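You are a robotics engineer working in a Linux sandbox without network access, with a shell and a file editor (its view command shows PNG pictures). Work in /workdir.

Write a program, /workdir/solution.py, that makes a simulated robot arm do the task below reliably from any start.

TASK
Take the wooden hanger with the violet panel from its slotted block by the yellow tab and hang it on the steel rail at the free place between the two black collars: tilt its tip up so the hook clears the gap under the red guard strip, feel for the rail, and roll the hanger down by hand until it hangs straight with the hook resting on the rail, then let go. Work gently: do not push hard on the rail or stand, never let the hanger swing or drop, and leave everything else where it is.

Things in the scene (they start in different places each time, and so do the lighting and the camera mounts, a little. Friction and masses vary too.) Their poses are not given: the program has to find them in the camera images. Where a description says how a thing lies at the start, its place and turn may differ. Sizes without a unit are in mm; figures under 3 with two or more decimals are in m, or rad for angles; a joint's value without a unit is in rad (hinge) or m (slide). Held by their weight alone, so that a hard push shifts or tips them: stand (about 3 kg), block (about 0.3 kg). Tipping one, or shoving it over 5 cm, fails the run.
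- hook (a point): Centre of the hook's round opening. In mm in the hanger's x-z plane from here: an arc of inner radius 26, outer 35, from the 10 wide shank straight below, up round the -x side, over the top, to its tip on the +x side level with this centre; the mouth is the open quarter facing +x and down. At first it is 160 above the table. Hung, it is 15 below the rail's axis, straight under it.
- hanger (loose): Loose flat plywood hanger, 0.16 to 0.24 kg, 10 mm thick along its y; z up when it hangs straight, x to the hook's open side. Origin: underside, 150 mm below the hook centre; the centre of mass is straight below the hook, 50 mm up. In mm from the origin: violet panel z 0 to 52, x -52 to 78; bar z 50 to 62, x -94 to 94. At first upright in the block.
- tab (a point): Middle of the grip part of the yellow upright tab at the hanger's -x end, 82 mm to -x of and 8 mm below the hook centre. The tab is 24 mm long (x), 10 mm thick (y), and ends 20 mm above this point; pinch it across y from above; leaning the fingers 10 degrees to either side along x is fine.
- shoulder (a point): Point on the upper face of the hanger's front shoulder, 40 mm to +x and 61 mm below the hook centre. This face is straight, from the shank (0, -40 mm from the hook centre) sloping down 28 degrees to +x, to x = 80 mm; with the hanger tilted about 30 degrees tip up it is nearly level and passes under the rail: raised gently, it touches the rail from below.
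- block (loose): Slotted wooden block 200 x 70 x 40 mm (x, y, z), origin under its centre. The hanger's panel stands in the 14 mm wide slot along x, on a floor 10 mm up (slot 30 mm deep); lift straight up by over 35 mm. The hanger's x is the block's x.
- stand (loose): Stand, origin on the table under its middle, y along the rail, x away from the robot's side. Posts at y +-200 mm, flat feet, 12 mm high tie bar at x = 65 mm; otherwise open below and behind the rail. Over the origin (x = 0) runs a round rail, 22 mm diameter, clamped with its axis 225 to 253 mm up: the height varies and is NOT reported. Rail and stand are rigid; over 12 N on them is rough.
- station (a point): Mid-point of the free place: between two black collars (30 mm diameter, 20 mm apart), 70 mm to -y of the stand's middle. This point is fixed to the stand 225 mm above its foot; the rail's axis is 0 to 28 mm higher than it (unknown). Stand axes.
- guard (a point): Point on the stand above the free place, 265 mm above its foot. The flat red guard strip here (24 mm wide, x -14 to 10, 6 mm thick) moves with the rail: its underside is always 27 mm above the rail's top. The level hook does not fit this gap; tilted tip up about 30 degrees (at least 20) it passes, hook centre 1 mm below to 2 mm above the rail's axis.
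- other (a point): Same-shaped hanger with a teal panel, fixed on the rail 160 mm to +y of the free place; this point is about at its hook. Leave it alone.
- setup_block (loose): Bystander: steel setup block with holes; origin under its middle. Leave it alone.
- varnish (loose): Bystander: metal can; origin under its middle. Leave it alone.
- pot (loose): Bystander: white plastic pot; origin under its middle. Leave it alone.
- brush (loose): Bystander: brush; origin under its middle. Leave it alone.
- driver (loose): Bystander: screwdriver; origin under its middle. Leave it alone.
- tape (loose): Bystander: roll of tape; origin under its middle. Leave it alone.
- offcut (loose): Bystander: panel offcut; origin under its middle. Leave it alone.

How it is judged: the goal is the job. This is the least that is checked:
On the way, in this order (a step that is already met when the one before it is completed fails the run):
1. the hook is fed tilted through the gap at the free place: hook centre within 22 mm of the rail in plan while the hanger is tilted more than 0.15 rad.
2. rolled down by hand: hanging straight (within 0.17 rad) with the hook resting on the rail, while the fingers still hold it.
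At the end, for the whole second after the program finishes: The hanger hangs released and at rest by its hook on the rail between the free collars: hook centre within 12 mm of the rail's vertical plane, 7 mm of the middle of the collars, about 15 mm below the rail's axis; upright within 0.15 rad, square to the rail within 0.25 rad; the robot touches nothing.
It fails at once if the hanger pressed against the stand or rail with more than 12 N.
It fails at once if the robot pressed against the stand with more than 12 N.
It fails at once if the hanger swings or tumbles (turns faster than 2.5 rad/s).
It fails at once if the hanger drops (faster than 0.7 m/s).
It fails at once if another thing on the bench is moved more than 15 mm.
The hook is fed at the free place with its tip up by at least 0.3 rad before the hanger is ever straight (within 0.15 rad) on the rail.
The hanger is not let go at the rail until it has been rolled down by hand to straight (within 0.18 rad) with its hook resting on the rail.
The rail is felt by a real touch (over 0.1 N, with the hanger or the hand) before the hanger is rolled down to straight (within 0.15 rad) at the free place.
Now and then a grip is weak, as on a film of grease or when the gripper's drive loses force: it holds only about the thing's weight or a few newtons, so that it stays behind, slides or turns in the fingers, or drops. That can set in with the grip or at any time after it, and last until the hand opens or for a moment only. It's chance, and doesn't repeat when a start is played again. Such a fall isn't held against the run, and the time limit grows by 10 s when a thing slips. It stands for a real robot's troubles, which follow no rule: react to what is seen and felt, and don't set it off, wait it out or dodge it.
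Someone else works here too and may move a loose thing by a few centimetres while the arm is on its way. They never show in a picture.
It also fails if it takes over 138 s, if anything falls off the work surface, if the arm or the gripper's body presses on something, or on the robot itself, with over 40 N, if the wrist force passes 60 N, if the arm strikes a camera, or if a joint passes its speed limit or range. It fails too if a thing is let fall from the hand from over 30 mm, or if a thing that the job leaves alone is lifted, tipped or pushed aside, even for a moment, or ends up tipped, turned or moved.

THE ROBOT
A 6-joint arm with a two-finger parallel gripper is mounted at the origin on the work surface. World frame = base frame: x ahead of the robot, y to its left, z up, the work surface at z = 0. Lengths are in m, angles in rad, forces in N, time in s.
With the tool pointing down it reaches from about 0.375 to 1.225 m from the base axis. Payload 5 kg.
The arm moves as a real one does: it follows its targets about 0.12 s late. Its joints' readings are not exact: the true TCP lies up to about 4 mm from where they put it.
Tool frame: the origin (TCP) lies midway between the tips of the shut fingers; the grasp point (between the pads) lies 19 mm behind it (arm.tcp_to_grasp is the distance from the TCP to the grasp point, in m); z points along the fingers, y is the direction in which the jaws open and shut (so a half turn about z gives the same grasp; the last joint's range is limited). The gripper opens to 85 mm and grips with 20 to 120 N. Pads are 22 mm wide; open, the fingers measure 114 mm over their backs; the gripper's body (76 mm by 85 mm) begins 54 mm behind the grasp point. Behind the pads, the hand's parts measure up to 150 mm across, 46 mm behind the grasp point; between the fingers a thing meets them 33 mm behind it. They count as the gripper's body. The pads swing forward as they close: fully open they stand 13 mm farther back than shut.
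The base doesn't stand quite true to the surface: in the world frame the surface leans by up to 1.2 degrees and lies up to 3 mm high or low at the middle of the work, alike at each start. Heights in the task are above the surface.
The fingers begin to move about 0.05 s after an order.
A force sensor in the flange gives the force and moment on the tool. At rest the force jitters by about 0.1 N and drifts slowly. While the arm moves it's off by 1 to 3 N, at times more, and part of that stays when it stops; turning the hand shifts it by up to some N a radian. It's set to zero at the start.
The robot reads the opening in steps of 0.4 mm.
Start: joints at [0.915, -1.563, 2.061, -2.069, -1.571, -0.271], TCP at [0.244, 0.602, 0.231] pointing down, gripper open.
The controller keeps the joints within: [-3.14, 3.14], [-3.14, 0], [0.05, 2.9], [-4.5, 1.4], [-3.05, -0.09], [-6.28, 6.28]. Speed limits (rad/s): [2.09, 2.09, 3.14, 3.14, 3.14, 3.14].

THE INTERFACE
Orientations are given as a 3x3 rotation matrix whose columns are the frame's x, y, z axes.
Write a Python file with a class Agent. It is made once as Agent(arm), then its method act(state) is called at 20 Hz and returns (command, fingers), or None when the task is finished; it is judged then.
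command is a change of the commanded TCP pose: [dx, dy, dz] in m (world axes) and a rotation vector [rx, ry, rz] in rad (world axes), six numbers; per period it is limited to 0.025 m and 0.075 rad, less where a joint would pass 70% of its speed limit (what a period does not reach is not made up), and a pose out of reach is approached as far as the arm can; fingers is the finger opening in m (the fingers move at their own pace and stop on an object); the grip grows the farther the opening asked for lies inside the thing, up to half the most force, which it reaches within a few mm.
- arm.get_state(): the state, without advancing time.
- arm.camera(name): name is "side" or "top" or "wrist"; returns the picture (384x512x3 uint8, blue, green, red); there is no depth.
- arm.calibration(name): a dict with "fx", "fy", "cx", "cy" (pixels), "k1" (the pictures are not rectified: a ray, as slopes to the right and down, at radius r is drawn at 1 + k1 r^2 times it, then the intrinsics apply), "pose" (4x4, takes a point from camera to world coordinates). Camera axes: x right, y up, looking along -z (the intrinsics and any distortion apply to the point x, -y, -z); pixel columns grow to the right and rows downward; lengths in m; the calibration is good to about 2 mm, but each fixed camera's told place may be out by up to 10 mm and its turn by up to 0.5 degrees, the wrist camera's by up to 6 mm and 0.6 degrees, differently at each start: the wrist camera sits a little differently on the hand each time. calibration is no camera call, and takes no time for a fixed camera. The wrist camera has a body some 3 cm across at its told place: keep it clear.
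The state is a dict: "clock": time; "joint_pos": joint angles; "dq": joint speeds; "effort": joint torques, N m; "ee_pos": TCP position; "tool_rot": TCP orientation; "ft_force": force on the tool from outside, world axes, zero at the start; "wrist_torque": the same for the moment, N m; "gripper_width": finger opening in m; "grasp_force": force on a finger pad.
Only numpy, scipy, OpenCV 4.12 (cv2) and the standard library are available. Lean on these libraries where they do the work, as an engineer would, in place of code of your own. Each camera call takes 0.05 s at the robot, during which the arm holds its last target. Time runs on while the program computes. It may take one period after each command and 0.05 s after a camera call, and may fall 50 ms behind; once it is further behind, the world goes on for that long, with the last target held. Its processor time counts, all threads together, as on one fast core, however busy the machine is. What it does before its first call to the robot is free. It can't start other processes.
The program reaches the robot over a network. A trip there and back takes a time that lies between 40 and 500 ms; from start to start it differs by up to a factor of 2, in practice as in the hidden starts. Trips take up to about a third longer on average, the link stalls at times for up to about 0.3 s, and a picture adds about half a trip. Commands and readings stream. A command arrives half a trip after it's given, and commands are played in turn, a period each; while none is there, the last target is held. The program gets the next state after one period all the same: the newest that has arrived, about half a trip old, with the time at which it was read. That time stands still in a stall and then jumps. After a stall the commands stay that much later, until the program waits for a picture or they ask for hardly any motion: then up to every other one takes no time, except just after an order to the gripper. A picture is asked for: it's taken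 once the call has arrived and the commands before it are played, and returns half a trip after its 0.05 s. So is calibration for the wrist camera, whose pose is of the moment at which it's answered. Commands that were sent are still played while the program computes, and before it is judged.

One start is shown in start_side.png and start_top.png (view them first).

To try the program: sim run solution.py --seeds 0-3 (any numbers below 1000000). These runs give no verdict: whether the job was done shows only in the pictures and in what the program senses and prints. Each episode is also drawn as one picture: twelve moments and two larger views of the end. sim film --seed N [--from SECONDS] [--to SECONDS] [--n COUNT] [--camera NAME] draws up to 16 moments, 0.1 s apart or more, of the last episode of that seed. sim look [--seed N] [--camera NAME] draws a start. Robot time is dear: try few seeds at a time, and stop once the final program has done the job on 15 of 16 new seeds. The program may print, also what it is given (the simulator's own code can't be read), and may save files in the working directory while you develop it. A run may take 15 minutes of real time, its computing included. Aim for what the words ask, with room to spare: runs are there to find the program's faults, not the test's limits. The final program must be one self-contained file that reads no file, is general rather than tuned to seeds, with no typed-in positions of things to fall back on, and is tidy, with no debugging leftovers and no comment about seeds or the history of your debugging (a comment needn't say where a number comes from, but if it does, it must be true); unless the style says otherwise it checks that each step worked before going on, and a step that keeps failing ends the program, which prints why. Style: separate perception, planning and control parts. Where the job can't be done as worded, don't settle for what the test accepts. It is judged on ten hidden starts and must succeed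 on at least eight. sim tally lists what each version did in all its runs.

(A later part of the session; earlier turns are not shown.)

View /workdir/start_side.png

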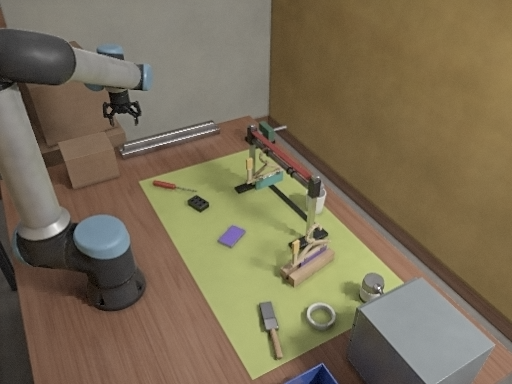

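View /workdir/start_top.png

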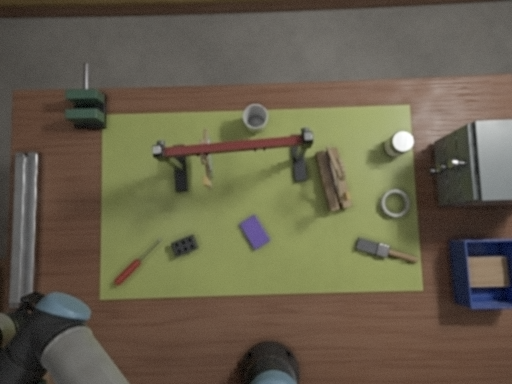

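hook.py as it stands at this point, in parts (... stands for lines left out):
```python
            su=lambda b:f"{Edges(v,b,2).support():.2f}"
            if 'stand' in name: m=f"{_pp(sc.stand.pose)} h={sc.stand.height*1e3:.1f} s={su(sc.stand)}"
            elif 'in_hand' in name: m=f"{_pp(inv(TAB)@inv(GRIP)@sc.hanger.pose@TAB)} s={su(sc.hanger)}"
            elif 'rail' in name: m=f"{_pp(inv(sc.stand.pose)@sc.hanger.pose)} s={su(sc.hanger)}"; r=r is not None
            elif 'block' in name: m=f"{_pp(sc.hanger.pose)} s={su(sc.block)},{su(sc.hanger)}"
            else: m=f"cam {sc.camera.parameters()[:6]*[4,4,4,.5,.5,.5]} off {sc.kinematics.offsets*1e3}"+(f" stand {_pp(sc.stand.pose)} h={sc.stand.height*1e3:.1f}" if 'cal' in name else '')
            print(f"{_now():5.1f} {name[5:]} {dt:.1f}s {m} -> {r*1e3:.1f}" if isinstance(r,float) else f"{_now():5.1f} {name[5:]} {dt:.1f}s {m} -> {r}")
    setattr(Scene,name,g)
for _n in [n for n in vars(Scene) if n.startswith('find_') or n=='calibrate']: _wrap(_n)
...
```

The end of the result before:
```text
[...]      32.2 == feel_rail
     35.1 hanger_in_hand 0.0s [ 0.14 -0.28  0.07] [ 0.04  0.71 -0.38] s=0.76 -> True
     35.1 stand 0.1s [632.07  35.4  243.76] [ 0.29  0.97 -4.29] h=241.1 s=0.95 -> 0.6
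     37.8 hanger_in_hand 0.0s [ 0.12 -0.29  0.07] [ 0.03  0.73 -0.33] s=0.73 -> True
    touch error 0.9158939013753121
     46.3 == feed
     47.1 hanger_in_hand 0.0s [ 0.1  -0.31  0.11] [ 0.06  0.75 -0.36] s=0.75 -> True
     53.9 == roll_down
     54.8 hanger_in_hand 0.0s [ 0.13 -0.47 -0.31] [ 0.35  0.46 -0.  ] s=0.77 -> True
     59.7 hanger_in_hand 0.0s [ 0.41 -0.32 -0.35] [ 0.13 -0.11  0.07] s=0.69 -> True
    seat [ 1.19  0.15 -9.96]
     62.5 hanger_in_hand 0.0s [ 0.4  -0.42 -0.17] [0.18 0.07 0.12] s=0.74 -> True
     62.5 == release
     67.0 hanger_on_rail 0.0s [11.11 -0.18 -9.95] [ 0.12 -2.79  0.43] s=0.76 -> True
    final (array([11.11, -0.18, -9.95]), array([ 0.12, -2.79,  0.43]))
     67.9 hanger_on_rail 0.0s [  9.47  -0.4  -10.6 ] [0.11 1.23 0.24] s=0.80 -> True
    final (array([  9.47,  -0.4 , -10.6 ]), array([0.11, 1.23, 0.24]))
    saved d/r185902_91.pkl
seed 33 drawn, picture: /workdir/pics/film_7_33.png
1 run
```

```bash
cd /workdir; python3 show.py d/r183625_41.pkl 44 68 11,12,13,15; mv m.png a.png; mv m2.png a2.png; python3 show.py d/r185902_91.pkl 44 68 11,12,13,15;  python3 -c "
import cv2,numpy as np
r=cv2.imread
cv2.imwrite('m.png',np.hstack([cv2.resize(r(f),None,fx=.5,fy=.5,interpolation=cv2.INTER_AREA) for f in('a.png','m.png')]));cv2.imwrite('m2.png',np.vstack([r('a2.png')[:830],r('m2.png')[:830]]))"
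```

View /workdir/m.png

View /workdir/m2.png

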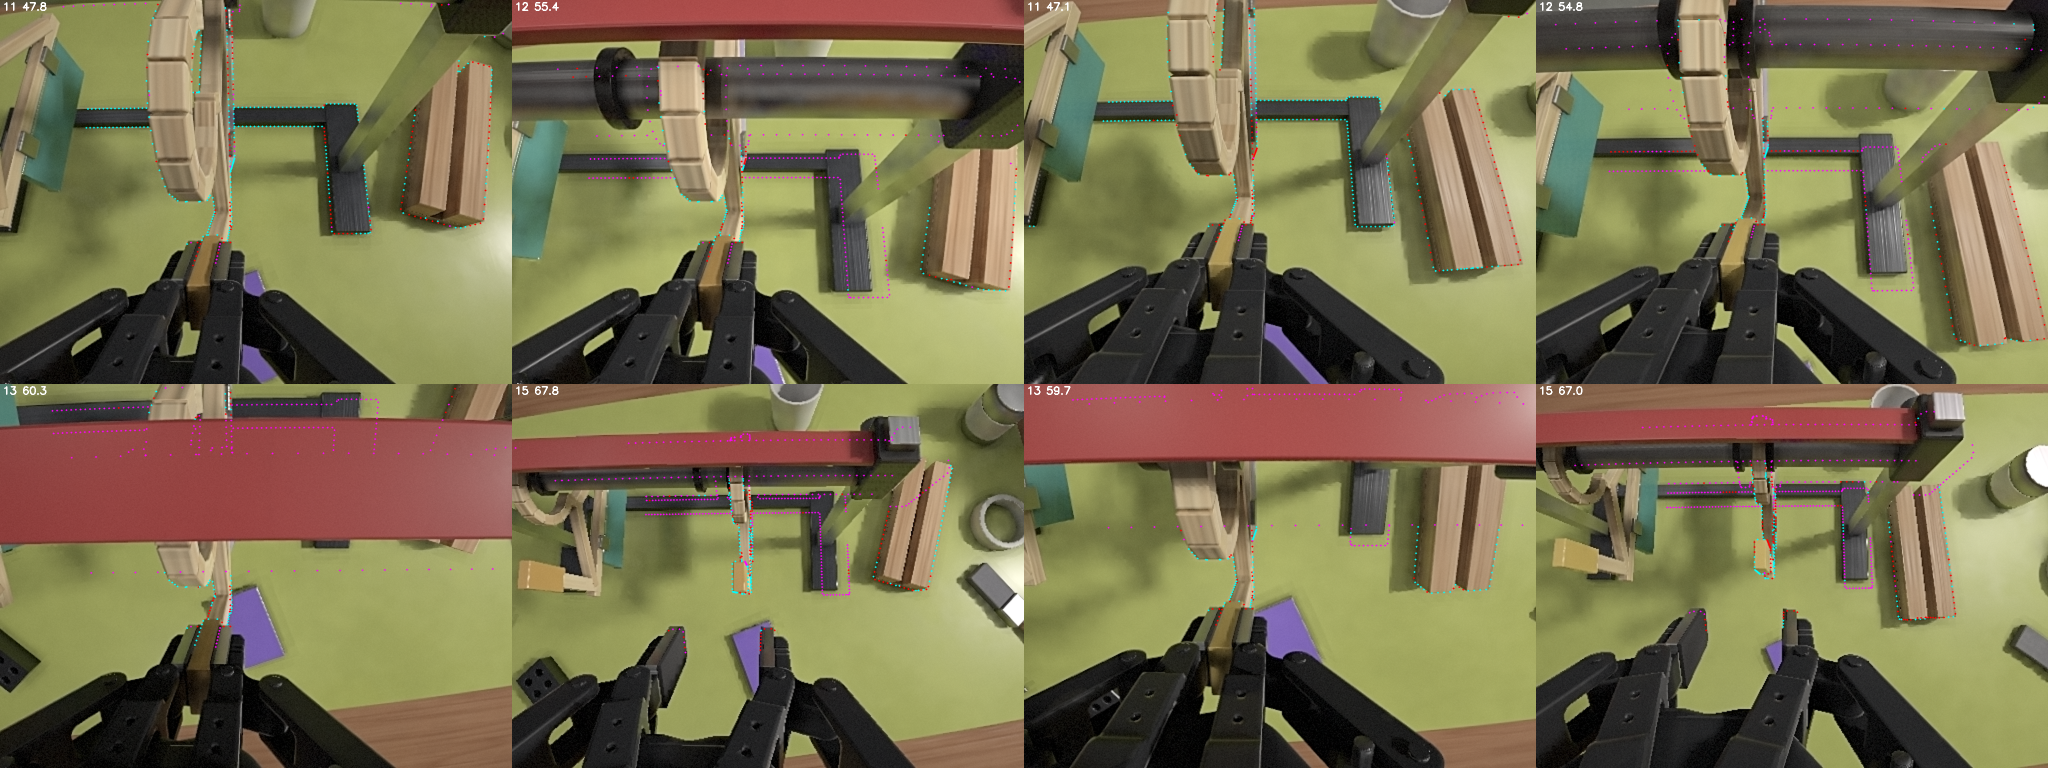

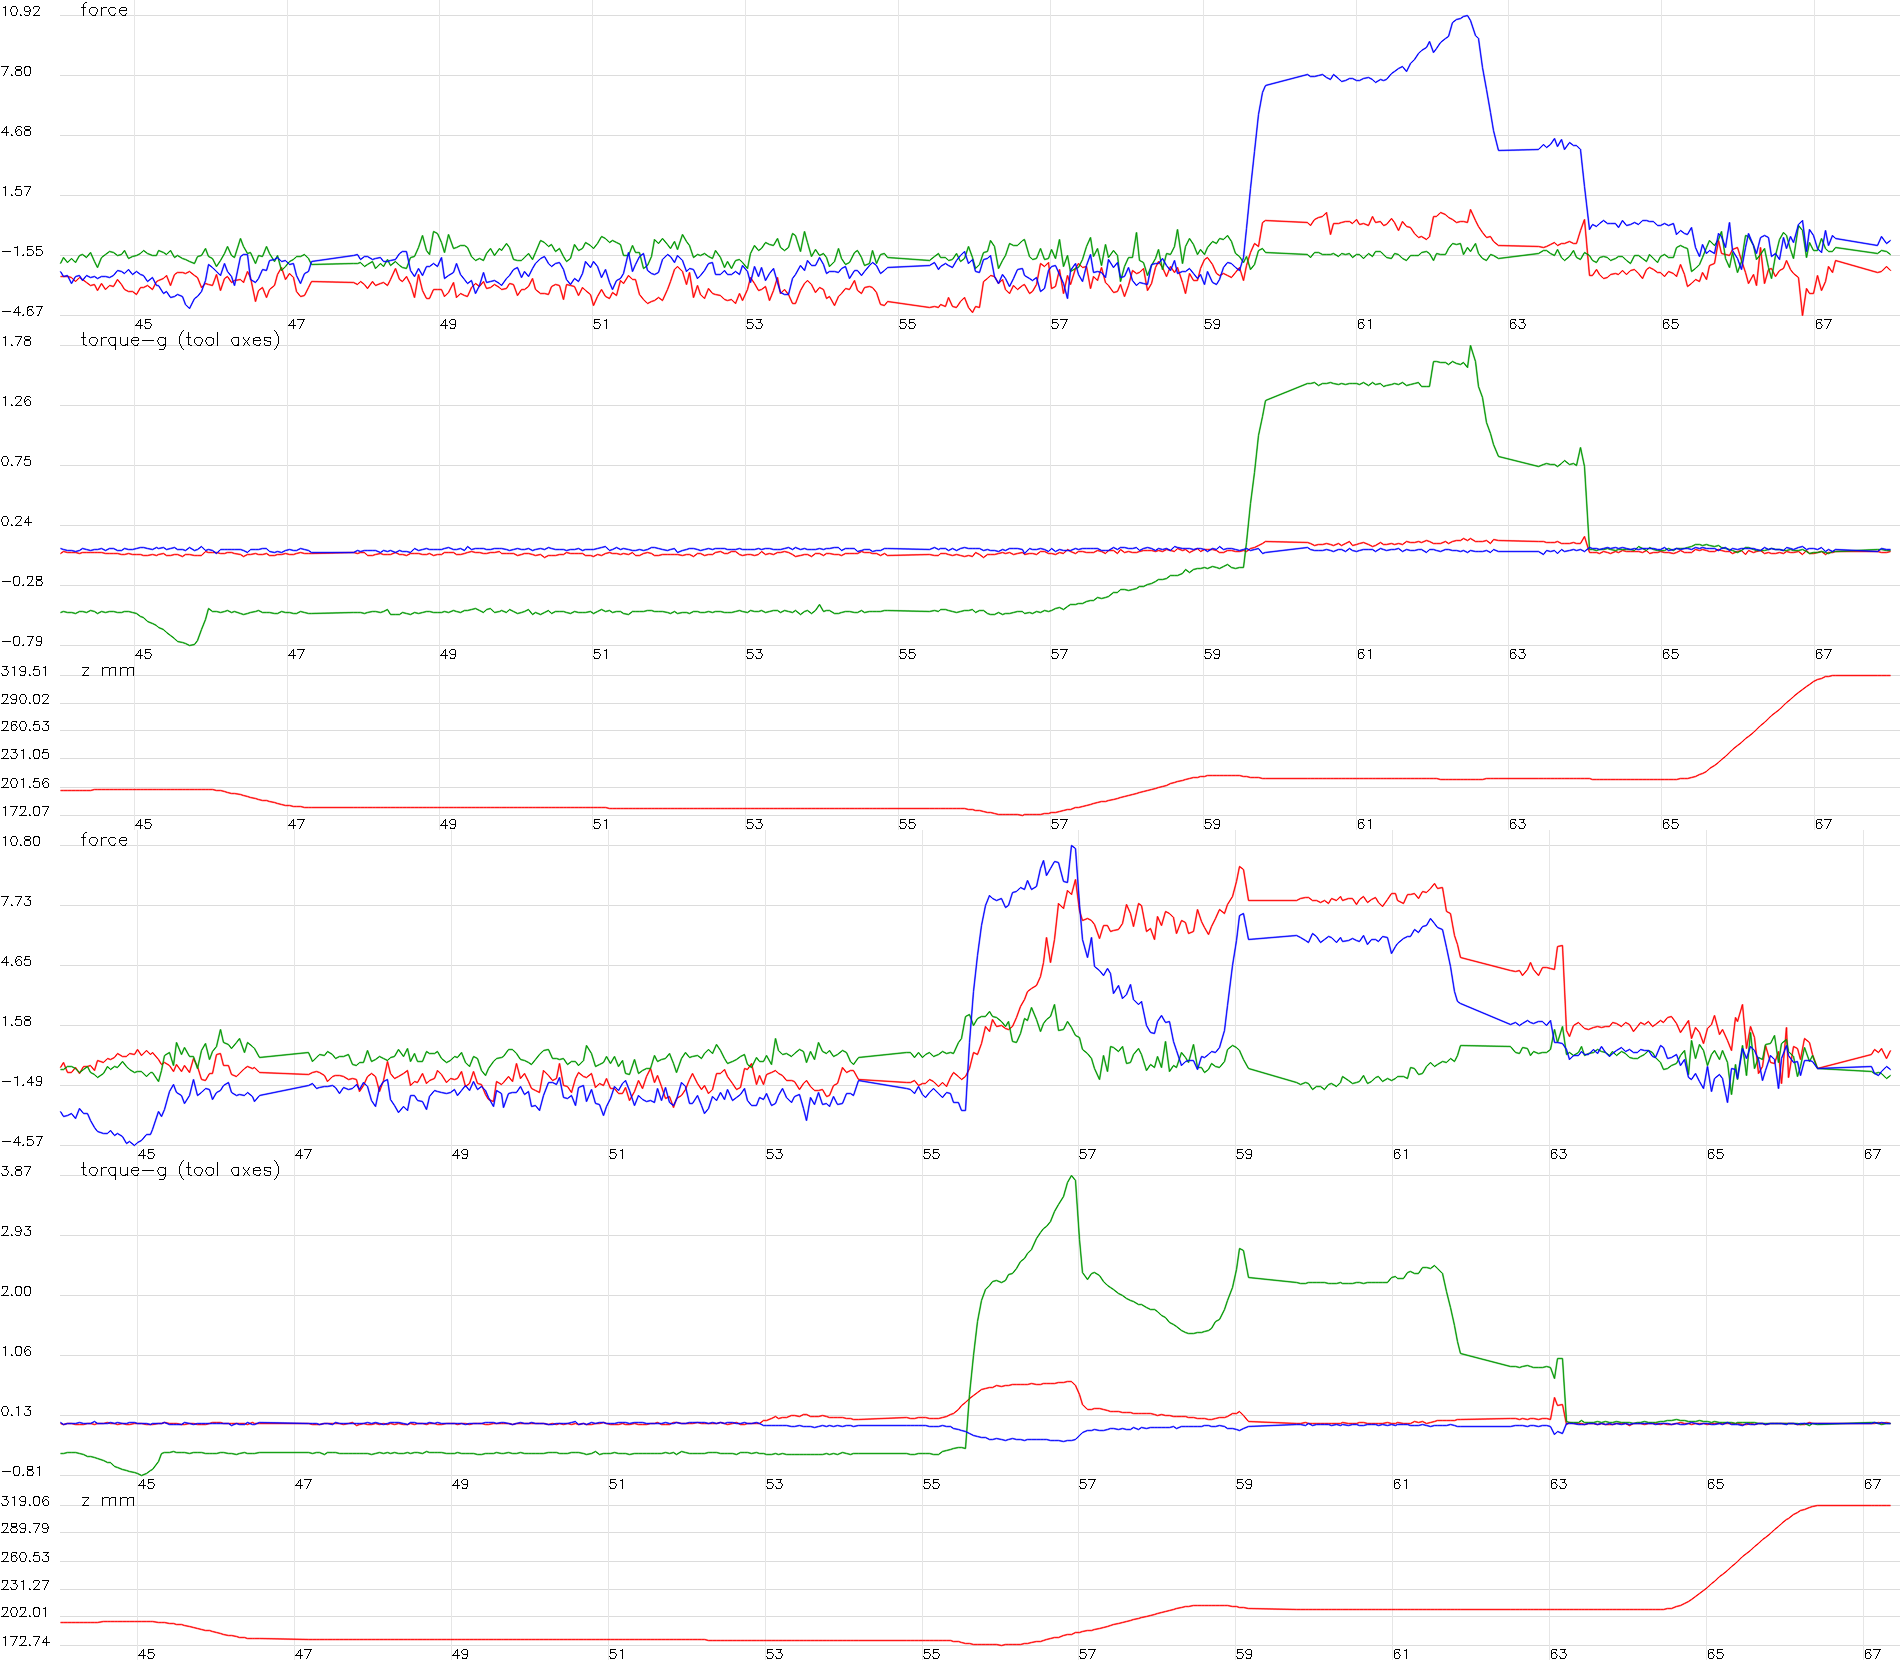

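```bash
cd /workdir; python3 - <<'E'
s=open('solution.py').read()
def rep(a,b):
    global s
    assert s.count(a)==1,(s.count(a),a); s=s.replace(a,b)
def cut(a,b,new):
    global s
    i=s.index(a);j=s.index(b,i) if b else len(s); s=s[:i]+new+s[j:]
cut("PERIOD = 0.05","\n\nclass Failure","PERIOD = 0.05\n")
rep("ramp(light, 75, 45) * ramp(warm, 0.25, 0.15),","np.maximum(ramp(light, 75, 45) * ramp(warm, 0.22, 0.12),\n                                0.7 * grey * ramp(light, 150, 110)),")
rep('''                  box((-12, 12), sorted((side * (half + 7), side * (half + 22))),
                      (tip - 37, tip - 4), UNSEEN)]
    return Shape(parts, 3 * MM)''','''                  box((-8, 8), sorted((side * (half + 7), side * (half + 18))),
                      (tip - 37, tip - 4), UNSEEN)]
    return Shape(parts, 1.5 * MM)''')
rep('''        self.found, self.weight = pixels, np.zeros(len(pixels))
''','''        self.found, self.weight = pixels, np.zeros(len(pixels))
        depth = -apply(view.to_camera(body), body.edge_points(self.index))[:, 2]
        self.spread = np.hypot(1, self.MODEL_ERROR * view.camera.focal[0] / depth)
''')
rep("    STEP = 0.5  # pixels between samples\n","    STEP = 0.5              # pixels between samples\n    MODEL_ERROR = 0.4 * MM  # of the shapes; it matters for edges close to the camera\n")
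rep("* self.across).sum(axis=1)\n","* self.across).sum(axis=1) / self.spread\n")
rep("GRIP = shift","PANEL_CORNERS = (shift(-52 * MM, 0, -150 * MM), shift(78 * MM, 0, -150 * MM))\nSLOT_FLOOR = 10 * MM\nGRIP = shift")
cut("        stand, before = self.stand","    def calibrate",'''        stand, before = self.stand, self.stand.pose
        found = []
        for grid in ((), plan_grid(50, 6)):
            stand.pose = before
            search(view, stand, *grid)
            if self.calibrated:
                stand.expect((8, 8, 0.05), (0.02, 0.02, 2))
            else:
                stand.expect(8, (0.7, 0.7, 2), 8)
            fit([(view, stand)], [stand], (12, 8, 5, 3, 2))
            found.append((Edges(view, stand, 2).support(), stand.pose, stand.height))
        support, stand.pose, stand.height = max(found, key=lambda candidate: candidate[0])
        if support < self.SEEN:
            raise Failure("the wrist camera does not find the stand")
        return np.linalg.norm((stand.pose - before)[:3, 3])

    def find_block(self, view):
        search(view, self.block, *plan_grid(50, 15))
        height, lean = (0.3, 0.1) if self.calibrated else (4, 0.7)
        fit([(view, self.block)], [self.block.expect((8, 8, height), (lean, lean, 3))],
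            (12, 8, 5, 3, 2))
        if Edges(view, self.block, 2).support() < self.SEEN:
            raise Failure("the wrist camera does not find the block")

    def find_hanger_in_block(self, view):
        """Place the block and the hanger in it; returns how far the tab has shifted."""
        block, hanger = self.block, self.hanger
        before, seat = hanger.pose @ TAB, inv(block.pose) @ hanger.pose
        self.find_block(view)
        hanger.pose = block.pose @ seat
        search(view, hanger, [shift(x=d * MM) for d in steps(40, 2)])
        height, lean = (0.3, 0.1) if self.calibrated else (4, 0.7)
        hanger.expect((4, 2, height), (1, lean, 0.7))
        fit([(view, block), (view, hanger)], [block, hanger], (8, 5, 3, 2))
        if Edges(view, hanger, 2).support() < self.SEEN:
            raise Failure("the hanger is neither in the fingers nor standing in its block")
        return np.linalg.norm((hanger.pose @ TAB - before)[:3, 3])

''')
rep('''    def find_hanger_in_hand(''','''    def reseat_hanger(self):
        """Expect the hanger to have settled upright in the slot, below where it was."""
        along = (inv(self.block.pose) @ self.hanger.pose)[0, 3]
        self.hanger.pose = self.block.pose @ shift(np.clip(along, -0.04, 0.04)) @ IN_SLOT

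    def correct_rail_height(self, error):
        self.stand.pose = self.stand.pose @ shift(z=error)
        self.stand.height += error

    def find_hanger_in_hand(''')
cut("FEED_TILT = 35","\n\ndef line",'''FEED_TILT = 35 * DEG
FEED_HEIGHT = 0.0           # hook centre above the rail's axis while it passes the gap
ROLL_HEIGHT = -5 * MM       # the same while it is rolled down, clear of both rail and guard
HUNG_HEIGHT = -15 * MM      # the same when it rests on the rail
TOUCH_BACK = 68 * MM        # hook centre in front of the rail while the shoulder feels for it
FRONT_BACK = 170 * MM       # the same where the whole hanger is clear of the stand
FEED_STOPS = [(48 * MM, FEED_HEIGHT), (34 * MM, FEED_HEIGHT), (20 * MM, FEED_HEIGHT),
              (13 * MM, FEED_HEIGHT), (6 * MM, ROLL_HEIGHT / 2), (0.0, ROLL_HEIGHT)]
CARRY_HEIGHT = 0.33         # hook centre above the table; the hanger clears all but the stand
TRAVEL_HEIGHT = 0.38        # the empty hand clears the stand
JOINT_RATE = 1.0
ACCELERATION = 0.6
''')
rep('''def at_rail(stand, back, up, tilt):
    """Hanger pose in the plane of the free place, with the hook centre back from the rail."""
    return stand @ shift(-back, 0, up) @ tip_up(tilt)
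''','''def at_rail(stand, back, up, tilt, aside=0.0):
    """Hanger pose square to the rail, with the hook centre back from and above the free place."""
    return stand @ shift(-back, aside, up) @ tip_up(tilt)


def encircles_rail(stand, hanger):
    x, _, z = (inv(stand) @ hanger)[:3, 3]
    return np.hypot(x, z) < 18 * MM


def way_out(stand, hanger):
    """Hanger poses that take the hook off the rail, in the plane in which it is now."""
    x, aside, _ = (inv(stand) @ hanger)[:3, 3]
    up = FEED_HEIGHT + 1 * MM   # the tip may have to pass over a collar
    if encircles_rail(stand, hanger):
        stops = [(0, ROLL_HEIGHT, tilt_of(inv(stand) @ hanger)), (0, ROLL_HEIGHT, FEED_TILT),
                 (10 * MM, up, FEED_TILT)]
    else:
        stops = [(-x, up, FEED_TILT)]
    stops.append((max(-x, TOUCH_BACK), up, FEED_TILT))
    return [at_rail(stand, *stop, aside) for stop in stops]


def way_into_slot(block, hanger):
    """How to stand a turned hanger in the slot: lower its lowest corner in, then rock it level.

    Returns that corner in the hanger's frame and the corner's poses before and after rocking.
    The motion suits both a firm grip and one in which the tab turns freely.
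    """
    seen = inv(block) @ hanger
    corner = min(PANEL_CORNERS, key=lambda c: (seen @ c)[2, 3])
    x, y, z = (seen @ corner)[:3, 3]
    if not (abs(x) < 0.1 and abs(y) < 0.01 and z < 0.045):
        x = corner[0, 3] - 13 * MM
    level = block @ shift(x, 0, SLOT_FLOOR + 2 * MM)
    return corner, level @ tip_up(tilt_of(seen)), level
''')
rep("TRAVEL_HEIGHT - 0.02)\n            @ frame","TRAVEL_HEIGHT)\n            @ frame")
rep("0.05 - post_clearance","0.06 - post_clearance")
cut("class Slip(",None,'''FULL_OPENING, APPROACH_OPENING = 85 * MM, 40 * MM
TAB_THICKNESS = 10 * MM
FIRM_GRIP = 30.0            # N on a pad
CREEP = 1.0 * MM            # per second, while feeling for a contact
TOUCH_MOMENT, TOUCH_FORCE = 0.055, 1.8
BUMP_MOMENT = 0.2
LOAD_MOMENT = np.array([0.16, 0.0, 2.55])   # weight times lever of hand and hanger, tool axes
ATTEMPTS = 3


class Slip(Exception):
    """The hanger does not sit in the fingers as it should."""


class Upset(Exception):
    """The stand is not where it was, or a contact was not as expected."""


class Robot:
    """Streams paths to the arm. Methods that take time are generators of commands."""

    def __init__(self, arm):
        self.arm = arm
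        self.kinematics = Kinematics()
        self.state = None
        self.joints = None  # last commanded
        self.fingers = FULL_OPENING
        self.moment_bias = np.zeros(3)

    @property
    def tool(self):
        return self.kinematics.true_pose(self.joints)

    def command(self, joints):
        old, new = (self.kinematics.read_pose(q) for q in (self.joints, joints))
        self.joints = joints
        return np.r_[(new - old)[:3, 3], rotvec_of(new @ inv(old))]

    def hold(self, seconds):
        for _ in range(round(seconds / PERIOD)):
            yield np.zeros(6)

    def set_fingers(self, start, end, seconds):
        for self.fingers in np.linspace(start, end, round(seconds / PERIOD)):
            yield np.zeros(6)

    def picture(self):
        """A wrist picture, taken once the arm has come to rest."""
        yield from self.hold(0.3)
        image = self.arm.camera("wrist")
        self.state = self.arm.get_state()
        return image

    def moment(self):
        """The moment at the wrist in tool axes, less what the hand and the hanger weigh."""
        axes = np.array(self.state["tool_rot"])
        return self.state["wrist_torque"] @ axes + np.cross(LOAD_MOMENT, axes[2])

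    def tare(self):
        """Note the moment while the hanger is held free of everything."""
        self.moment_bias = self.moment()

    def follow(self, poses, speed, turn_rate=0.8, limit=None):
        """Run along the tool poses; returns whether it got to their end.

        If the moment passes the limit, the hand goes back to where it was just before.
        """
        trail, strained = [self.joints], 0
        for joints in timed_joints(self.kinematics, poses, speed, turn_rate):
            yield self.command(joints)
            if limit is None:
                continue
            if np.linalg.norm(self.moment() - self.moment_bias) < limit:
                trail.append(self.state["joint_pos"])
                strained = 0
            else:
                strained += 1
            if strained == 2:
                yield from self.move(self.kinematics.true_pose(trail[-3:][0]), speed * 2)
                return False
        return True

    def move(self, goal, speed):
        yield from self.follow(line(self.tool, goal), speed)

    def feel(self, direction, reach):
        """Creep along a direction until the wrist feels a contact.

        Returns the tool pose at the first reading of the contact, or None if there was none.
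        """
        def wrench():
            return np.r_[self.state["ft_force"], self.state["wrist_torque"]]

        at_rest, pressed = [], []
        for command in self.hold(0.4):
            yield command
            at_rest.append(wrench())
        path = line(self.tool, shift(*direction * reach) @ self.tool)
        for joints in timed_joints(self.kinematics, path, CREEP, 1.0):
            clock = self.state["clock"]
            yield self.command(joints)
            if self.state["clock"] == clock:
                yield from self.hold(PERIOD)    # the link has stalled: do not press on blindly
                continue
            change = wrench() - np.mean(at_rest, axis=0)
            if np.linalg.norm(change[3:]) > TOUCH_MOMENT or -change[:3] @ direction > TOUCH_FORCE:
                pressed.append(self.state["joint_pos"])
            else:
                pressed.clear()
            if len(pressed) == 3:
                return self.kinematics.true_pose(pressed[0])
        return None


class Agent:
    """The job as a sequence of steps, each of them checked before the next."""

    def __init__(self, arm):
        self.robot = Robot(arm)
        self.scene = None
        self.rail_felt = False
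        self.commands = self.job()

    def act(self, state):
        self.robot.state = state
        try:
            return next(self.commands), self.robot.fingers
        except StopIteration:
            return None
        except Failure as failure:
            print("Giving up:", failure)
            return None

    def job(self):
        yield from self.survey()
        for _ in range(ATTEMPTS):
            try:
                yield from self.grasp()
                yield from self.lift()
                yield from self.carry()
                yield from self.hang()
            except Slip as slip:
                print("Taking a new grip:", slip)
                yield from self.recover()
            else:
                yield from self.release()
                return
        raise Failure("the hanger keeps slipping in the fingers")

    def hang(self):
        for _ in range(ATTEMPTS):
            try:
                yield from self.approach()
                if not self.rail_felt:
                    yield from self.feel_rail()
                yield from self.feed()
                yield from self.roll_down()
                return
            except Upset as upset:
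                print("Backing out:", upset)
                yield from self.back_out()
            except Slip as slip:
                if not (self.holding and encircles_rail(self.stand, self.held)):
                    raise
                print("Rolling down on the rail:", slip)
                yield from self.roll_down_resting()
                return
        raise Failure("the hook cannot be fed onto the rail")

    # ---- looking and moving ----

    @property
    def stand(self):
        return self.scene.stand.pose

    @property
    def held(self):
        """World pose of the hanger in the fingers."""
        return self.robot.tool @ self.scene.hanger.pose

    @property
    def holding(self):
        return self.robot.state["gripper_width"] > TAB_THICKNESS / 2

    def look(self):
        image = yield from self.robot.picture()
        state = self.robot.state
        return self.scene.view(image, state["joint_pos"], state["gripper_width"])

    def check_grip(self, view):
        """Raise Slip unless the hanger sits firmly and about as it was gripped."""
        scene, before = self.scene, self.scene.hanger.pose
        if not self.holding:
            raise Slip("the fingers are empty")
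        if not scene.find_hanger_in_hand(view):
            raise Failure("the wrist camera does not find the hanger in the fingers")
        change, total = inv(before) @ scene.hanger.pose, inv(GRIP) @ scene.hanger.pose
        if (np.linalg.norm(change[:3, 3]) > 4 * MM or abs(tilt_of(total)) > 5 * DEG
                or np.linalg.norm(total[:3, 3]) > 10 * MM):
            raise Slip("the hanger has moved in the fingers")
        if self.robot.state["grasp_force"] < FIRM_GRIP:
            raise Slip("the gripper has lost its force")

    def check(self):
        """Look at the grip and at the stand; raise Slip or Upset if either has changed."""
        view = yield from self.look()
        self.check_grip(view)
        if self.scene.find_stand(view) > 4 * MM:
            raise Upset("the stand has been moved")

    def go(self, path, speed, turn_rate=0.4, limit=None):
        """Move the held hanger along a path, or straight to a pose; returns whether it arrived."""
        path = path if isinstance(path, list) else line(self.held, path)
        to_tool = inv(self.scene.hanger.pose)
        return (yield from self.robot.follow([p @ to_tool for p in path], speed, turn_rate, limit))

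    def step(self, back, up, tilt, speed):
        """A guarded move at the free place, checked afterwards."""
        arrived = yield from self.go(at_rail(self.stand, back, up, tilt), speed, limit=BUMP_MOMENT)
        yield from self.check()
        if not arrived:
            self.rail_felt = False
            raise Upset("the hanger met something")

    def grasp_pose(self, above=0.0):
        return self.scene.hanger.pose @ shift(z=above) @ inv(GRIP)

    # ---- the steps ----

    def survey(self):
        """Find everything roughly from above, then exactly with the wrist camera."""
        robot, arm = self.robot, self.robot.arm
        robot.joints = np.array(robot.state["joint_pos"])
        self.scene = scene = Scene(robot.kinematics, arm.camera("top"), arm.calibration("top"),
                                   arm.calibration("wrist"), robot.tool)
        stand_poses, hanger_pose = survey_poses(self.stand, scene.hanger.pose)
        yield from robot.move(raised(robot.tool, TRAVEL_HEIGHT), 0.3)
        views = []
        for pose in stand_poses:
            yield from robot.move(pose, 0.35)
            views.append((yield from self.look()))
            scene.find_fingers(views)
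            scene.find_stand(views[-1])
        yield from robot.move(hanger_pose, 0.35)
        views.append((yield from self.look()))
        scene.find_hanger_in_block(views[-1])
        yield from robot.move(raised(self.grasp_pose(), TRAVEL_HEIGHT), 0.3)
        yield from robot.move(self.grasp_pose(0.09), 0.25)
        views.append((yield from self.look()))
        scene.find_hanger_in_block(views[-1])
        scene.calibrate(views)

    def grasp(self):
        """Come down over the tab in stages, following it if it is moved, and pinch it."""
        robot, scene = self.robot, self.scene
        robot.fingers = APPROACH_OPENING
        for _ in range(ATTEMPTS + 1):
            yield from robot.move(self.grasp_pose(0.045), 0.15)
            if scene.find_hanger_in_block((yield from self.look())) > 4 * MM:
                continue
            yield from robot.move(self.grasp_pose(), 0.08)
            if scene.find_hanger_in_block((yield from self.look())) < 2 * MM:
                break
            yield from robot.move(shift(z=0.045) @ robot.tool, 0.1)
        else:
            raise Failure("the hanger does not stay where it was seen")
        yield from robot.set_fingers(APPROACH_OPENING, 0.0, 1.0)
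        scene.attach_hanger(robot.tool)
        self.check_grip((yield from self.look()))

    def lift(self):
        yield from self.go(self.held @ shift(z=0.045), 0.05)
        self.check_grip((yield from self.look()))
        yield from self.go(raised(self.held, CARRY_HEIGHT), 0.2)

    def carry(self):
        """Bring the hanger in front of the free place, its shoulder well below the rail."""
        front = at_rail(self.stand, FRONT_BACK, HUNG_HEIGHT, 0)
        yield from self.go(carry_path(self.stand, self.held, raised(front, CARRY_HEIGHT)), 0.25)
        self.check_grip((yield from self.look()))
        self.robot.tare()
        for goal in (front, at_rail(self.stand, 0.115, HUNG_HEIGHT, 22 * DEG)):
            if not (yield from self.go(goal, 0.08, limit=BUMP_MOMENT)):
                self.check_grip((yield from self.look()))
                raise Failure("the hanger met something on its way to the rail")
        view = yield from self.look()
        self.check_grip(view)
        self.scene.find_stand(view)

    def approach(self):
        """Pass the shoulder under the rail and tilt the tip up."""
        yield from self.step(TOUCH_BACK, FEED_HEIGHT - 2 * MM, FEED_TILT, 0.04)
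        self.robot.tare()

    def feel_rail(self):
        """Raise the shoulder until it touches the rail, and take the rail's height from that."""
        expected = shoulder_touch_height()
        yield from self.step(TOUCH_BACK, expected - 4 * MM, FEED_TILT, 0.015)
        tool = yield from self.robot.feel(self.stand[:3, 2], 9 * MM)
        stand, hanger = self.stand, self.scene.hanger.pose
        yield from self.go(at_rail(stand, TOUCH_BACK, FEED_HEIGHT, FEED_TILT), 0.025)
        yield from self.check()
        if tool is None:
            raise Upset("the shoulder did not find the rail")
        self.scene.correct_rail_height((inv(stand) @ tool @ hanger)[2, 3] - expected)
        self.rail_felt = True

    def feed(self):
        """Pass the hook through the gap in short steps, since the stand may be moved meanwhile."""
        for back, up in FEED_STOPS:
            yield from self.step(back, up, FEED_TILT, 0.018)

    def roll_down(self):
        """Turn the hanger straight about its hook, then lower the hook onto the rail."""
        yield from self.step(0, ROLL_HEIGHT, 0, 0.05)
        yield from self.step(0, HUNG_HEIGHT + 4 * MM, 0, 0.01)
        tool = yield from self.robot.feel(-self.stand[:3, 2], 9 * MM)
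        if tool is not None:
            yield from self.robot.move(shift(z=-0.3 * MM) @ tool, 0.01)
        yield from self.check()
        if tool is None or not self.hangs_straight(self.held):
            raise Upset("the hook did not come to rest on the rail")

    def hangs_straight(self, hanger):
        pose = inv(self.stand) @ hanger
        off = np.abs(pose[:3, 3] - (0, 0, HUNG_HEIGHT))
        return np.all(off < np.array([5, 5.5, 5]) * MM) and abs(tilt_of(pose)) < 4 * DEG

    def release(self):
        """Open slowly, draw back, and see that the hanger hangs still at the free place."""
        robot, scene = self.robot, self.scene
        scene.detach_hanger(robot.tool)
        yield from robot.set_fingers(6 * MM, 20 * MM, 1.0)
        yield from robot.set_fingers(20 * MM, APPROACH_OPENING, 0.5)
        yield from robot.move(self.stand @ shift(-0.125, 0, 0.07) @ tip_up(0.45) @ HAND_DOWN, 0.1)
        tilts = []
        while len(tilts) < 3 or np.ptp(tilts[-3:]) > 0.7 * DEG:
            if len(tilts) == 12:
                raise Failure("the released hanger does not come to rest")
            view = yield from self.look()
            scene.find_stand(view)
            if not scene.find_free_hanger(view):
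                raise Failure("the released hanger is not on the rail")
            tilts.append(tilt_of(scene.hanger.pose))
        if not self.hangs_straight(scene.hanger.pose):
            raise Failure("the released hanger does not hang straight at the free place")
        print("The hanger hangs at the free place.")

    # ---- recovery ----

    def back_out(self):
        for pose in way_out(self.stand, self.held):
            yield from self.go(pose, 0.025)

    def roll_down_resting(self):
        """After a slip with the hook round the rail: roll the hanger down on the rail itself."""
        for _ in range(ATTEMPTS):
            x, _, z = (inv(self.stand) @ self.held)[:3, 3]
            resting = np.hypot(x, z) > -HUNG_HEIGHT - 2.5 * MM
            up = -np.hypot(x, z) if resting else HUNG_HEIGHT + 4 * MM
            yield from self.go(at_rail(self.stand, 0, up, 0), 0.02, 0.25)
            if not resting:
                yield from self.robot.feel(-self.stand[:3, 2], 6 * MM)
            view = yield from self.look()
            if self.scene.find_hanger_in_hand(view) and self.hangs_straight(self.held):
                return
        raise Failure("the hanger slipped at the rail and cannot be rolled straight")

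    def recover(self):
        """Get the hanger to stand in its block again, with the open hand above it."""
        robot, scene = self.robot, self.scene
        if self.holding:
            yield from self.put_back()
        scene.detach_hanger(robot.tool)
        if np.linalg.norm((scene.hanger.pose - scene.block.pose)[:2, 3]) > 0.1:
            raise Failure("the hanger has dropped out of the fingers away from its block")
        scene.reseat_hanger()
        yield from robot.set_fingers(6 * MM, APPROACH_OPENING, 0.8)
        yield from robot.move(shift(z=0.05) @ robot.tool, 0.1)
        yield from robot.move(self.grasp_pose(0.09), 0.15)
        scene.find_hanger_in_block((yield from self.look()))
        self.rail_felt = False

    def put_back(self):
        """Stand the hanger in the slot, however it now sits in the fingers."""
        scene = self.scene
        corner, tilted, level = way_into_slot(scene.block.pose, self.held)
        if np.linalg.norm((self.held @ corner - tilted)[:2, 3]) > 0.04:
            grip = self.robot.tool @ GRIP
            back = max(0.0, (inv(self.stand) @ grip)[0, 3] + FRONT_BACK)
            yield from self.go(shift(*self.stand[:3, 0] * -back) @ self.held, 0.06)
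            grip = raised(self.robot.tool @ GRIP, CARRY_HEIGHT)
            yield from self.robot.move(grip @ inv(GRIP), 0.15)
            path = carry_path(self.stand, grip, raised(scene.block.pose, CARRY_HEIGHT))
            yield from self.robot.follow([pose @ inv(GRIP) for pose in path], 0.2)
            for height in (0.05, None):
                view = yield from self.look()
                if not (self.holding and scene.find_hanger_in_hand(view)):
                    raise Failure("the hanger has dropped out of the fingers on its way back")
                scene.find_block(view)
                corner, tilted, level = way_into_slot(scene.block.pose, self.held)
                if height:
                    yield from self.go(shift(z=height) @ tilted @ inv(corner), 0.1)
        yield from self.go(tilted @ inv(corner), 0.04)
        yield from self.go([pose @ inv(corner) for pose in line(tilted, level)], 0.08)
''')
cut("    def find_hanger_on_rail","\n\n# ====",'''    def find_free_hanger(self, view):
        """Measure the released hanger near where it was; returns whether it is there."""
        fit([(view, self.hanger)], [self.hanger.expect((4, 3, 1), 3)], (12, 8, 5, 3, 2))
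        return Edges(view, self.hanger, 2).support() > self.SEEN
''')
rep('''    def find_fingers(self, view):''','''    def find_fingers(self, views):''')
rep("fit([(view, view.bodies[0])], [self.camera], (20, 12, 6, 3))","fit([(view, view.bodies[0]) for view in views], [self.camera], (24, 16, 10, 6, 3))")
rep("    joints = [kinematics.joints(pose) for pose in poses]\n","    joints = [kinematics.joints(pose) for pose in poses]\n")
open('solution.py','w').write(s)
h=open('hook.py').read()
h=h.replace("elif 'rail' in name:","elif 'free' in name:").replace("; r=r is not None","").replace("elif 'block' in name:","elif name=='find_block': m=None\n            elif 'block' in name:").replace("            print(f\"{_now():5.1f} {name[5:]}","            if m: print(f\"{_now():5.1f} {name[5:]}")
h=h.replace("back_out'","back_out roll_down_resting'")
h+='''_cr=Scene.correct_rail_height
def _c2(s,e): print('   touch error',round(e*1e3,2)); _cr(s,e)
Scene.correct_rail_height=_c2
_hs=Agent.hangs_straight
def _h2(s,p): print('   hung',_pp(inv(s.stand)@p)); return _hs(s,p)
Agent.hangs_straight=_h2
'''
open('hook.py','w').write(h)
E
cat > t7.py <<'E'
import glob,time
from show import *
np.set_printoptions(precision=2,suppress=True,linewidth=170)
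ims=[]
for fn in sorted(glob.glob('d/r18*.pkl')):
    L,sc=load(fn);vs=[sc.view(*v[:3]) for v in L['views']];print(fn)
    for i in (0,1): sc.find_fingers(vs[:i+1]);print('  f',sc.camera.parameters()[:6]*[4,4,4,.5,.5,.5],Edges(vs[i],vs[i].bodies[0],2).support());sc.find_stand(vs[i])
    for i in (2,3): sc.find_hanger_in_block(vs[i])
    sc.calibrate(vs[:4]);print('  c',sc.camera.parameters()[:6]*[4,4,4,.5,.5,.5],sc.kinematics.offsets*1e3,sc.stand.pose[:3,3]*1e3)
    ims.append(viz.draw(S,vs[1],k=3)[660:1050,150:1150])
    for i in (4,5): sc.find_hanger_in_block(vs[i])
    sc.attach_hanger(vs[5].tool)
    for i in range(6,15):
        sc.find_hanger_in_hand(vs[i]);T=inv(TAB)@inv(GRIP)@sc.hanger.pose@TAB;m=''
        if i>=8: t=time.time();d=sc.find_stand(vs[i]);m=(sc.stand.pose[:3,3]*1e3,round(d*1e3,1),round(float(Edges(vs[i],sc.stand,2).support()),2),round(time.time()-t,2))
        print('  ',i,T[:3,3]*1e3,rotvec_of(T)/DEG,round(Edges(vs[i],sc.hanger,2).support(),2),*m)
cv2.imwrite('m.png',viz.grid(ims,2))
E
OMP_NUM_THREADS=1 python3 t7.py
```

View /workdir/m.png

```text
d/r181780_72.pkl
  f [-1.22  2.82 -2.05  0.12  0.03 -0.15] 0.8222222222222222
  f [-1.2   2.83 -1.96  0.12  0.03 -0.15] 0.6
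  c [-0.88  1.72 -1.84  0.24 -0.01 -0.95] [ 0.49  2.12  1.7   2.8  -1.87  1.59] [617.92 107.09 229.69]
   6 [2.81 0.27 0.17] [-0.22  0.38 -0.46] 0.86
   7 [ 2.6   0.06 -0.16] [-0.09  0.25 -0.44] 0.94
   8 [ 2.64  0.12 -0.48] [-0.11  0.13 -0.52] 0.91 [605.71 127.37 229.98] 23.7 1.0 0.16
   9 [ 2.63  0.02 -0.65] [ 0.    0.13 -0.38] 0.89 [605.4  127.49 229.99] 0.3 0.96 0.15
   10 [ 2.63  0.05 -0.66] [-0.02  0.13 -0.4 ] 0.9 [605.47 127.51 229.99] 0.1 0.76 0.16
   11 [ 2.65  0.03 -0.66] [-0.02  0.12 -0.4 ] 0.87 [605.39 127.49 229.99] 0.1 0.97 0.15
   12 [ 2.6   0.03 -0.37] [ 0.05  0.25 -0.41] 0.86 [605.49 127.89 230.01] 0.4 0.81 0.19
   13 [ 2.74 -0.15  0.15] [-0.    0.29 -0.08] 0.93 [605.28 127.61 230.  ] 0.3 0.98 0.14
   14 [ 2.73 -0.03  0.29] [-0.05  0.33 -0.11] 0.91 [605.3  127.41 230.  ] 0.2 0.95 0.14
d/r183625_41.pkl
  f [-1.6   6.33  2.85  0.21  0.22  0.22] 0.8666666666666667
  f [-1.5   6.2   2.08  0.2   0.22  0.25] 0.65
  c [-0.82  6.07  2.64  0.09  0.35 -0.44] [ 0.34 -0.52  2.44  3.95 -1.41  2.99] [572.17 -12.26 244.66]
   6 [-1.02  0.   -0.77] [-0.16  0.11 -0.39] 0.91
   7 [-0.96 -0.48 -0.45] [-0.01  0.26 -0.11] 0.9
   8 [-0.92 -0.4  -0.34] [-0.07  0.45 -0.23] 0.92 [572.66 -13.09 244.65] 1.0 0.97 0.15
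   9 [-0.85 -0.22 -0.81] [-0.    0.11 -0.31] 0.9 [572.39 -13.03 244.66] 0.3 0.9 0.15
   10 [-0.85 -0.24 -0.78] [-0.    0.11 -0.32] 0.91 [572.4  -12.7  244.66] 0.3 0.81 0.16
   11 [-0.86 -0.2  -0.8 ] [-0.01  0.11 -0.33] 0.89 [572.35 -12.93 244.66] 0.2 0.85 0.15
   12 [-0.84 -0.53 -0.44] [0.25 0.28 0.02] 0.85 [581.94   4.88 244.61] 20.2 0.77 0.17
   13 [-1.24 -0.32 -1.11] [ 0.04 -0.25 -0.01] 0.96 [581.1    3.52 244.61] 1.6 0.96 0.15
   14 [-1.23 -0.3  -0.75] [-0.02  0.05 -0.1 ] 0.92 [581.17   3.48 244.6 ] 0.1 0.96 0.14
d/r184375_37.pkl
  f [-0.82  0.39  4.41 -0.    0.12 -0.13] 1.0
  f [-0.77  0.38  4.44 -0.01  0.14 -0.1 ] 0.55
  c [-0.05 -0.34  5.1   0.15  0.24 -1.04] [ 0.25  1.12  0.58  3.1  -0.78  4.19] [668.36 178.33 245.74]
   6 [ 3.22 -0.37 -0.21] [ 0.07 -0.16 -0.18] 0.95
   7 [ 3.47 -0.16  0.28] [ 0.08  0.32 -0.36] 0.91
   8 [ 3.58 -0.09  0.39] [ 0.05  0.42 -0.39] 0.91 [668.68 177.3  245.73] 1.1 0.98 0.13
   9 [ 3.66 -0.06  0.25] [ 0.02  0.33 -0.37] 0.87 [668.34 177.19 245.73] 0.4 0.99 0.14
   10 [ 3.71 -0.1   0.42] [ 0.03  0.39 -0.26] 0.83 [668.53 177.23 245.73] 0.2 0.88 0.16
   11 [ 3.66 -0.05  0.22] [ 0.    0.3  -0.39] 0.88 [668.38 177.29 245.73] 0.2 0.99 0.14
   12 [ 3.6  -0.2   0.48] [ 0.16  0.46 -0.24] 0.86 [668.58 177.2  245.74] 0.2 0.91 0.17
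   13 [ 3.78 -0.22  0.96] [ 0.06  0.53 -0.05] 0.9 [668.85 177.23 245.73] 0.3 0.85 0.15
   14 [ 3.8  -0.18  1.  ] [ 0.    0.46 -0.07] 0.91 [668.78 177.42 245.73] 0.2 0.69 0.13
d/r185140_14.pkl
  f [ 3.22 -2.13  0.94 -0.07 -0.09 -0.02] 1.0
  f [ 3.23 -2.11  0.99 -0.07 -0.09 -0.01] 1.0
  c [ 3.92 -2.26  1.33 -0.18  0.03 -0.88] [ 0.34  1.82  1.04  2.71 -1.36  4.82] [583.78 161.91 245.04]
   6 [ 0.62 -0.27 -0.54] [ 0.01  0.24 -0.26] 0.96
   7 [ 0.75 -0.2  -0.16] [ 0.04  0.27 -0.3 ] 0.95
   8 [ 0.81 -0.16 -0.32] [ 0.04  0.3  -0.3 ] 0.92 [552.57 146.61 245.51] 34.8 0.99 0.13
   9 [ 0.77 -0.15 -0.36] [ 0.05  0.25 -0.32] 0.91 [552.41 146.42 245.51] 0.2 0.99 0.13
   10 [ 0.81 -0.14 -0.35] [ 0.04  0.23 -0.33] 0.91 [552.47 146.47 245.51] 0.1 0.9 0.14
   11 [ 0.79 -0.16 -0.39] [ 0.05  0.22 -0.32] 0.93 [552.45 146.45 245.51] 0.0 0.99 0.14
   12 [ 0.71 -0.27 -0.35] [ 0.12  0.31 -0.18] 0.91 [552.5  146.59 245.53] 0.2 0.9 0.16
   13 [ 0.74 -0.35 -0.06] [0.12 0.33 0.02] 0.99 [552.49 146.63 245.53] 0.0 0.91 0.13
   14 [ 0.76 -0.36 -0.04] [0.12 0.25 0.06] 0.99 [552.48 146.89 245.53] 0.3 0.9 0.13
d/r185902_91.pkl
  f [-1.22 -2.64 -0.21 -0.1   0.09  0.24] 0.8571428571428571
  f [-1.22 -2.66 -0.51 -0.09  0.08  0.29] 0.55
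  c [-1.29 -3.01  0.18 -0.13 -0.03 -0.34] [ 0.44  0.58  2.49  2.15 -1.94  2.92] [631.07  37.19 243.84]
   6 [-0.89 -0.15 -0.78] [-0.06  0.07 -0.27] 0.94
   7 [-0.82 -0.06 -0.52] [-0.05  0.36 -0.41] 0.92
   8 [-0.65 -0.17 -0.74] [ 0.02  0.18 -0.26] 0.86 [631.73  35.93 243.82] 1.4 0.93 0.13
   9 [-0.76 -0.27  0.01] [-0.    0.71 -0.25] 0.85 [631.24  36.02 243.83] 0.5 0.97 0.14
   10 [-0.76 -0.32  0.08] [ 0.    0.74 -0.19] 0.86 [631.39  36.23 243.83] 0.3 0.9 0.16
   11 [-0.77 -0.29  0.07] [ 0.01  0.77 -0.23] 0.84 [631.19  35.98 243.83] 0.3 0.95 0.15
   12 [-0.76 -0.43 -0.2 ] [0.26 0.51 0.06] 0.93 [649.34  39.24 243.55] 18.4 0.87 0.17
   13 [-0.67 -0.34 -0.83] [ 0.1  -0.19  0.06] 0.86 [644.94  39.03 243.63] 4.4 0.97 0.15
   14 [-0.68 -0.37 -0.5 ] [0.12 0.09 0.06] 0.85 [645.07  39.03 243.63] 0.1 0.96 0.14
```

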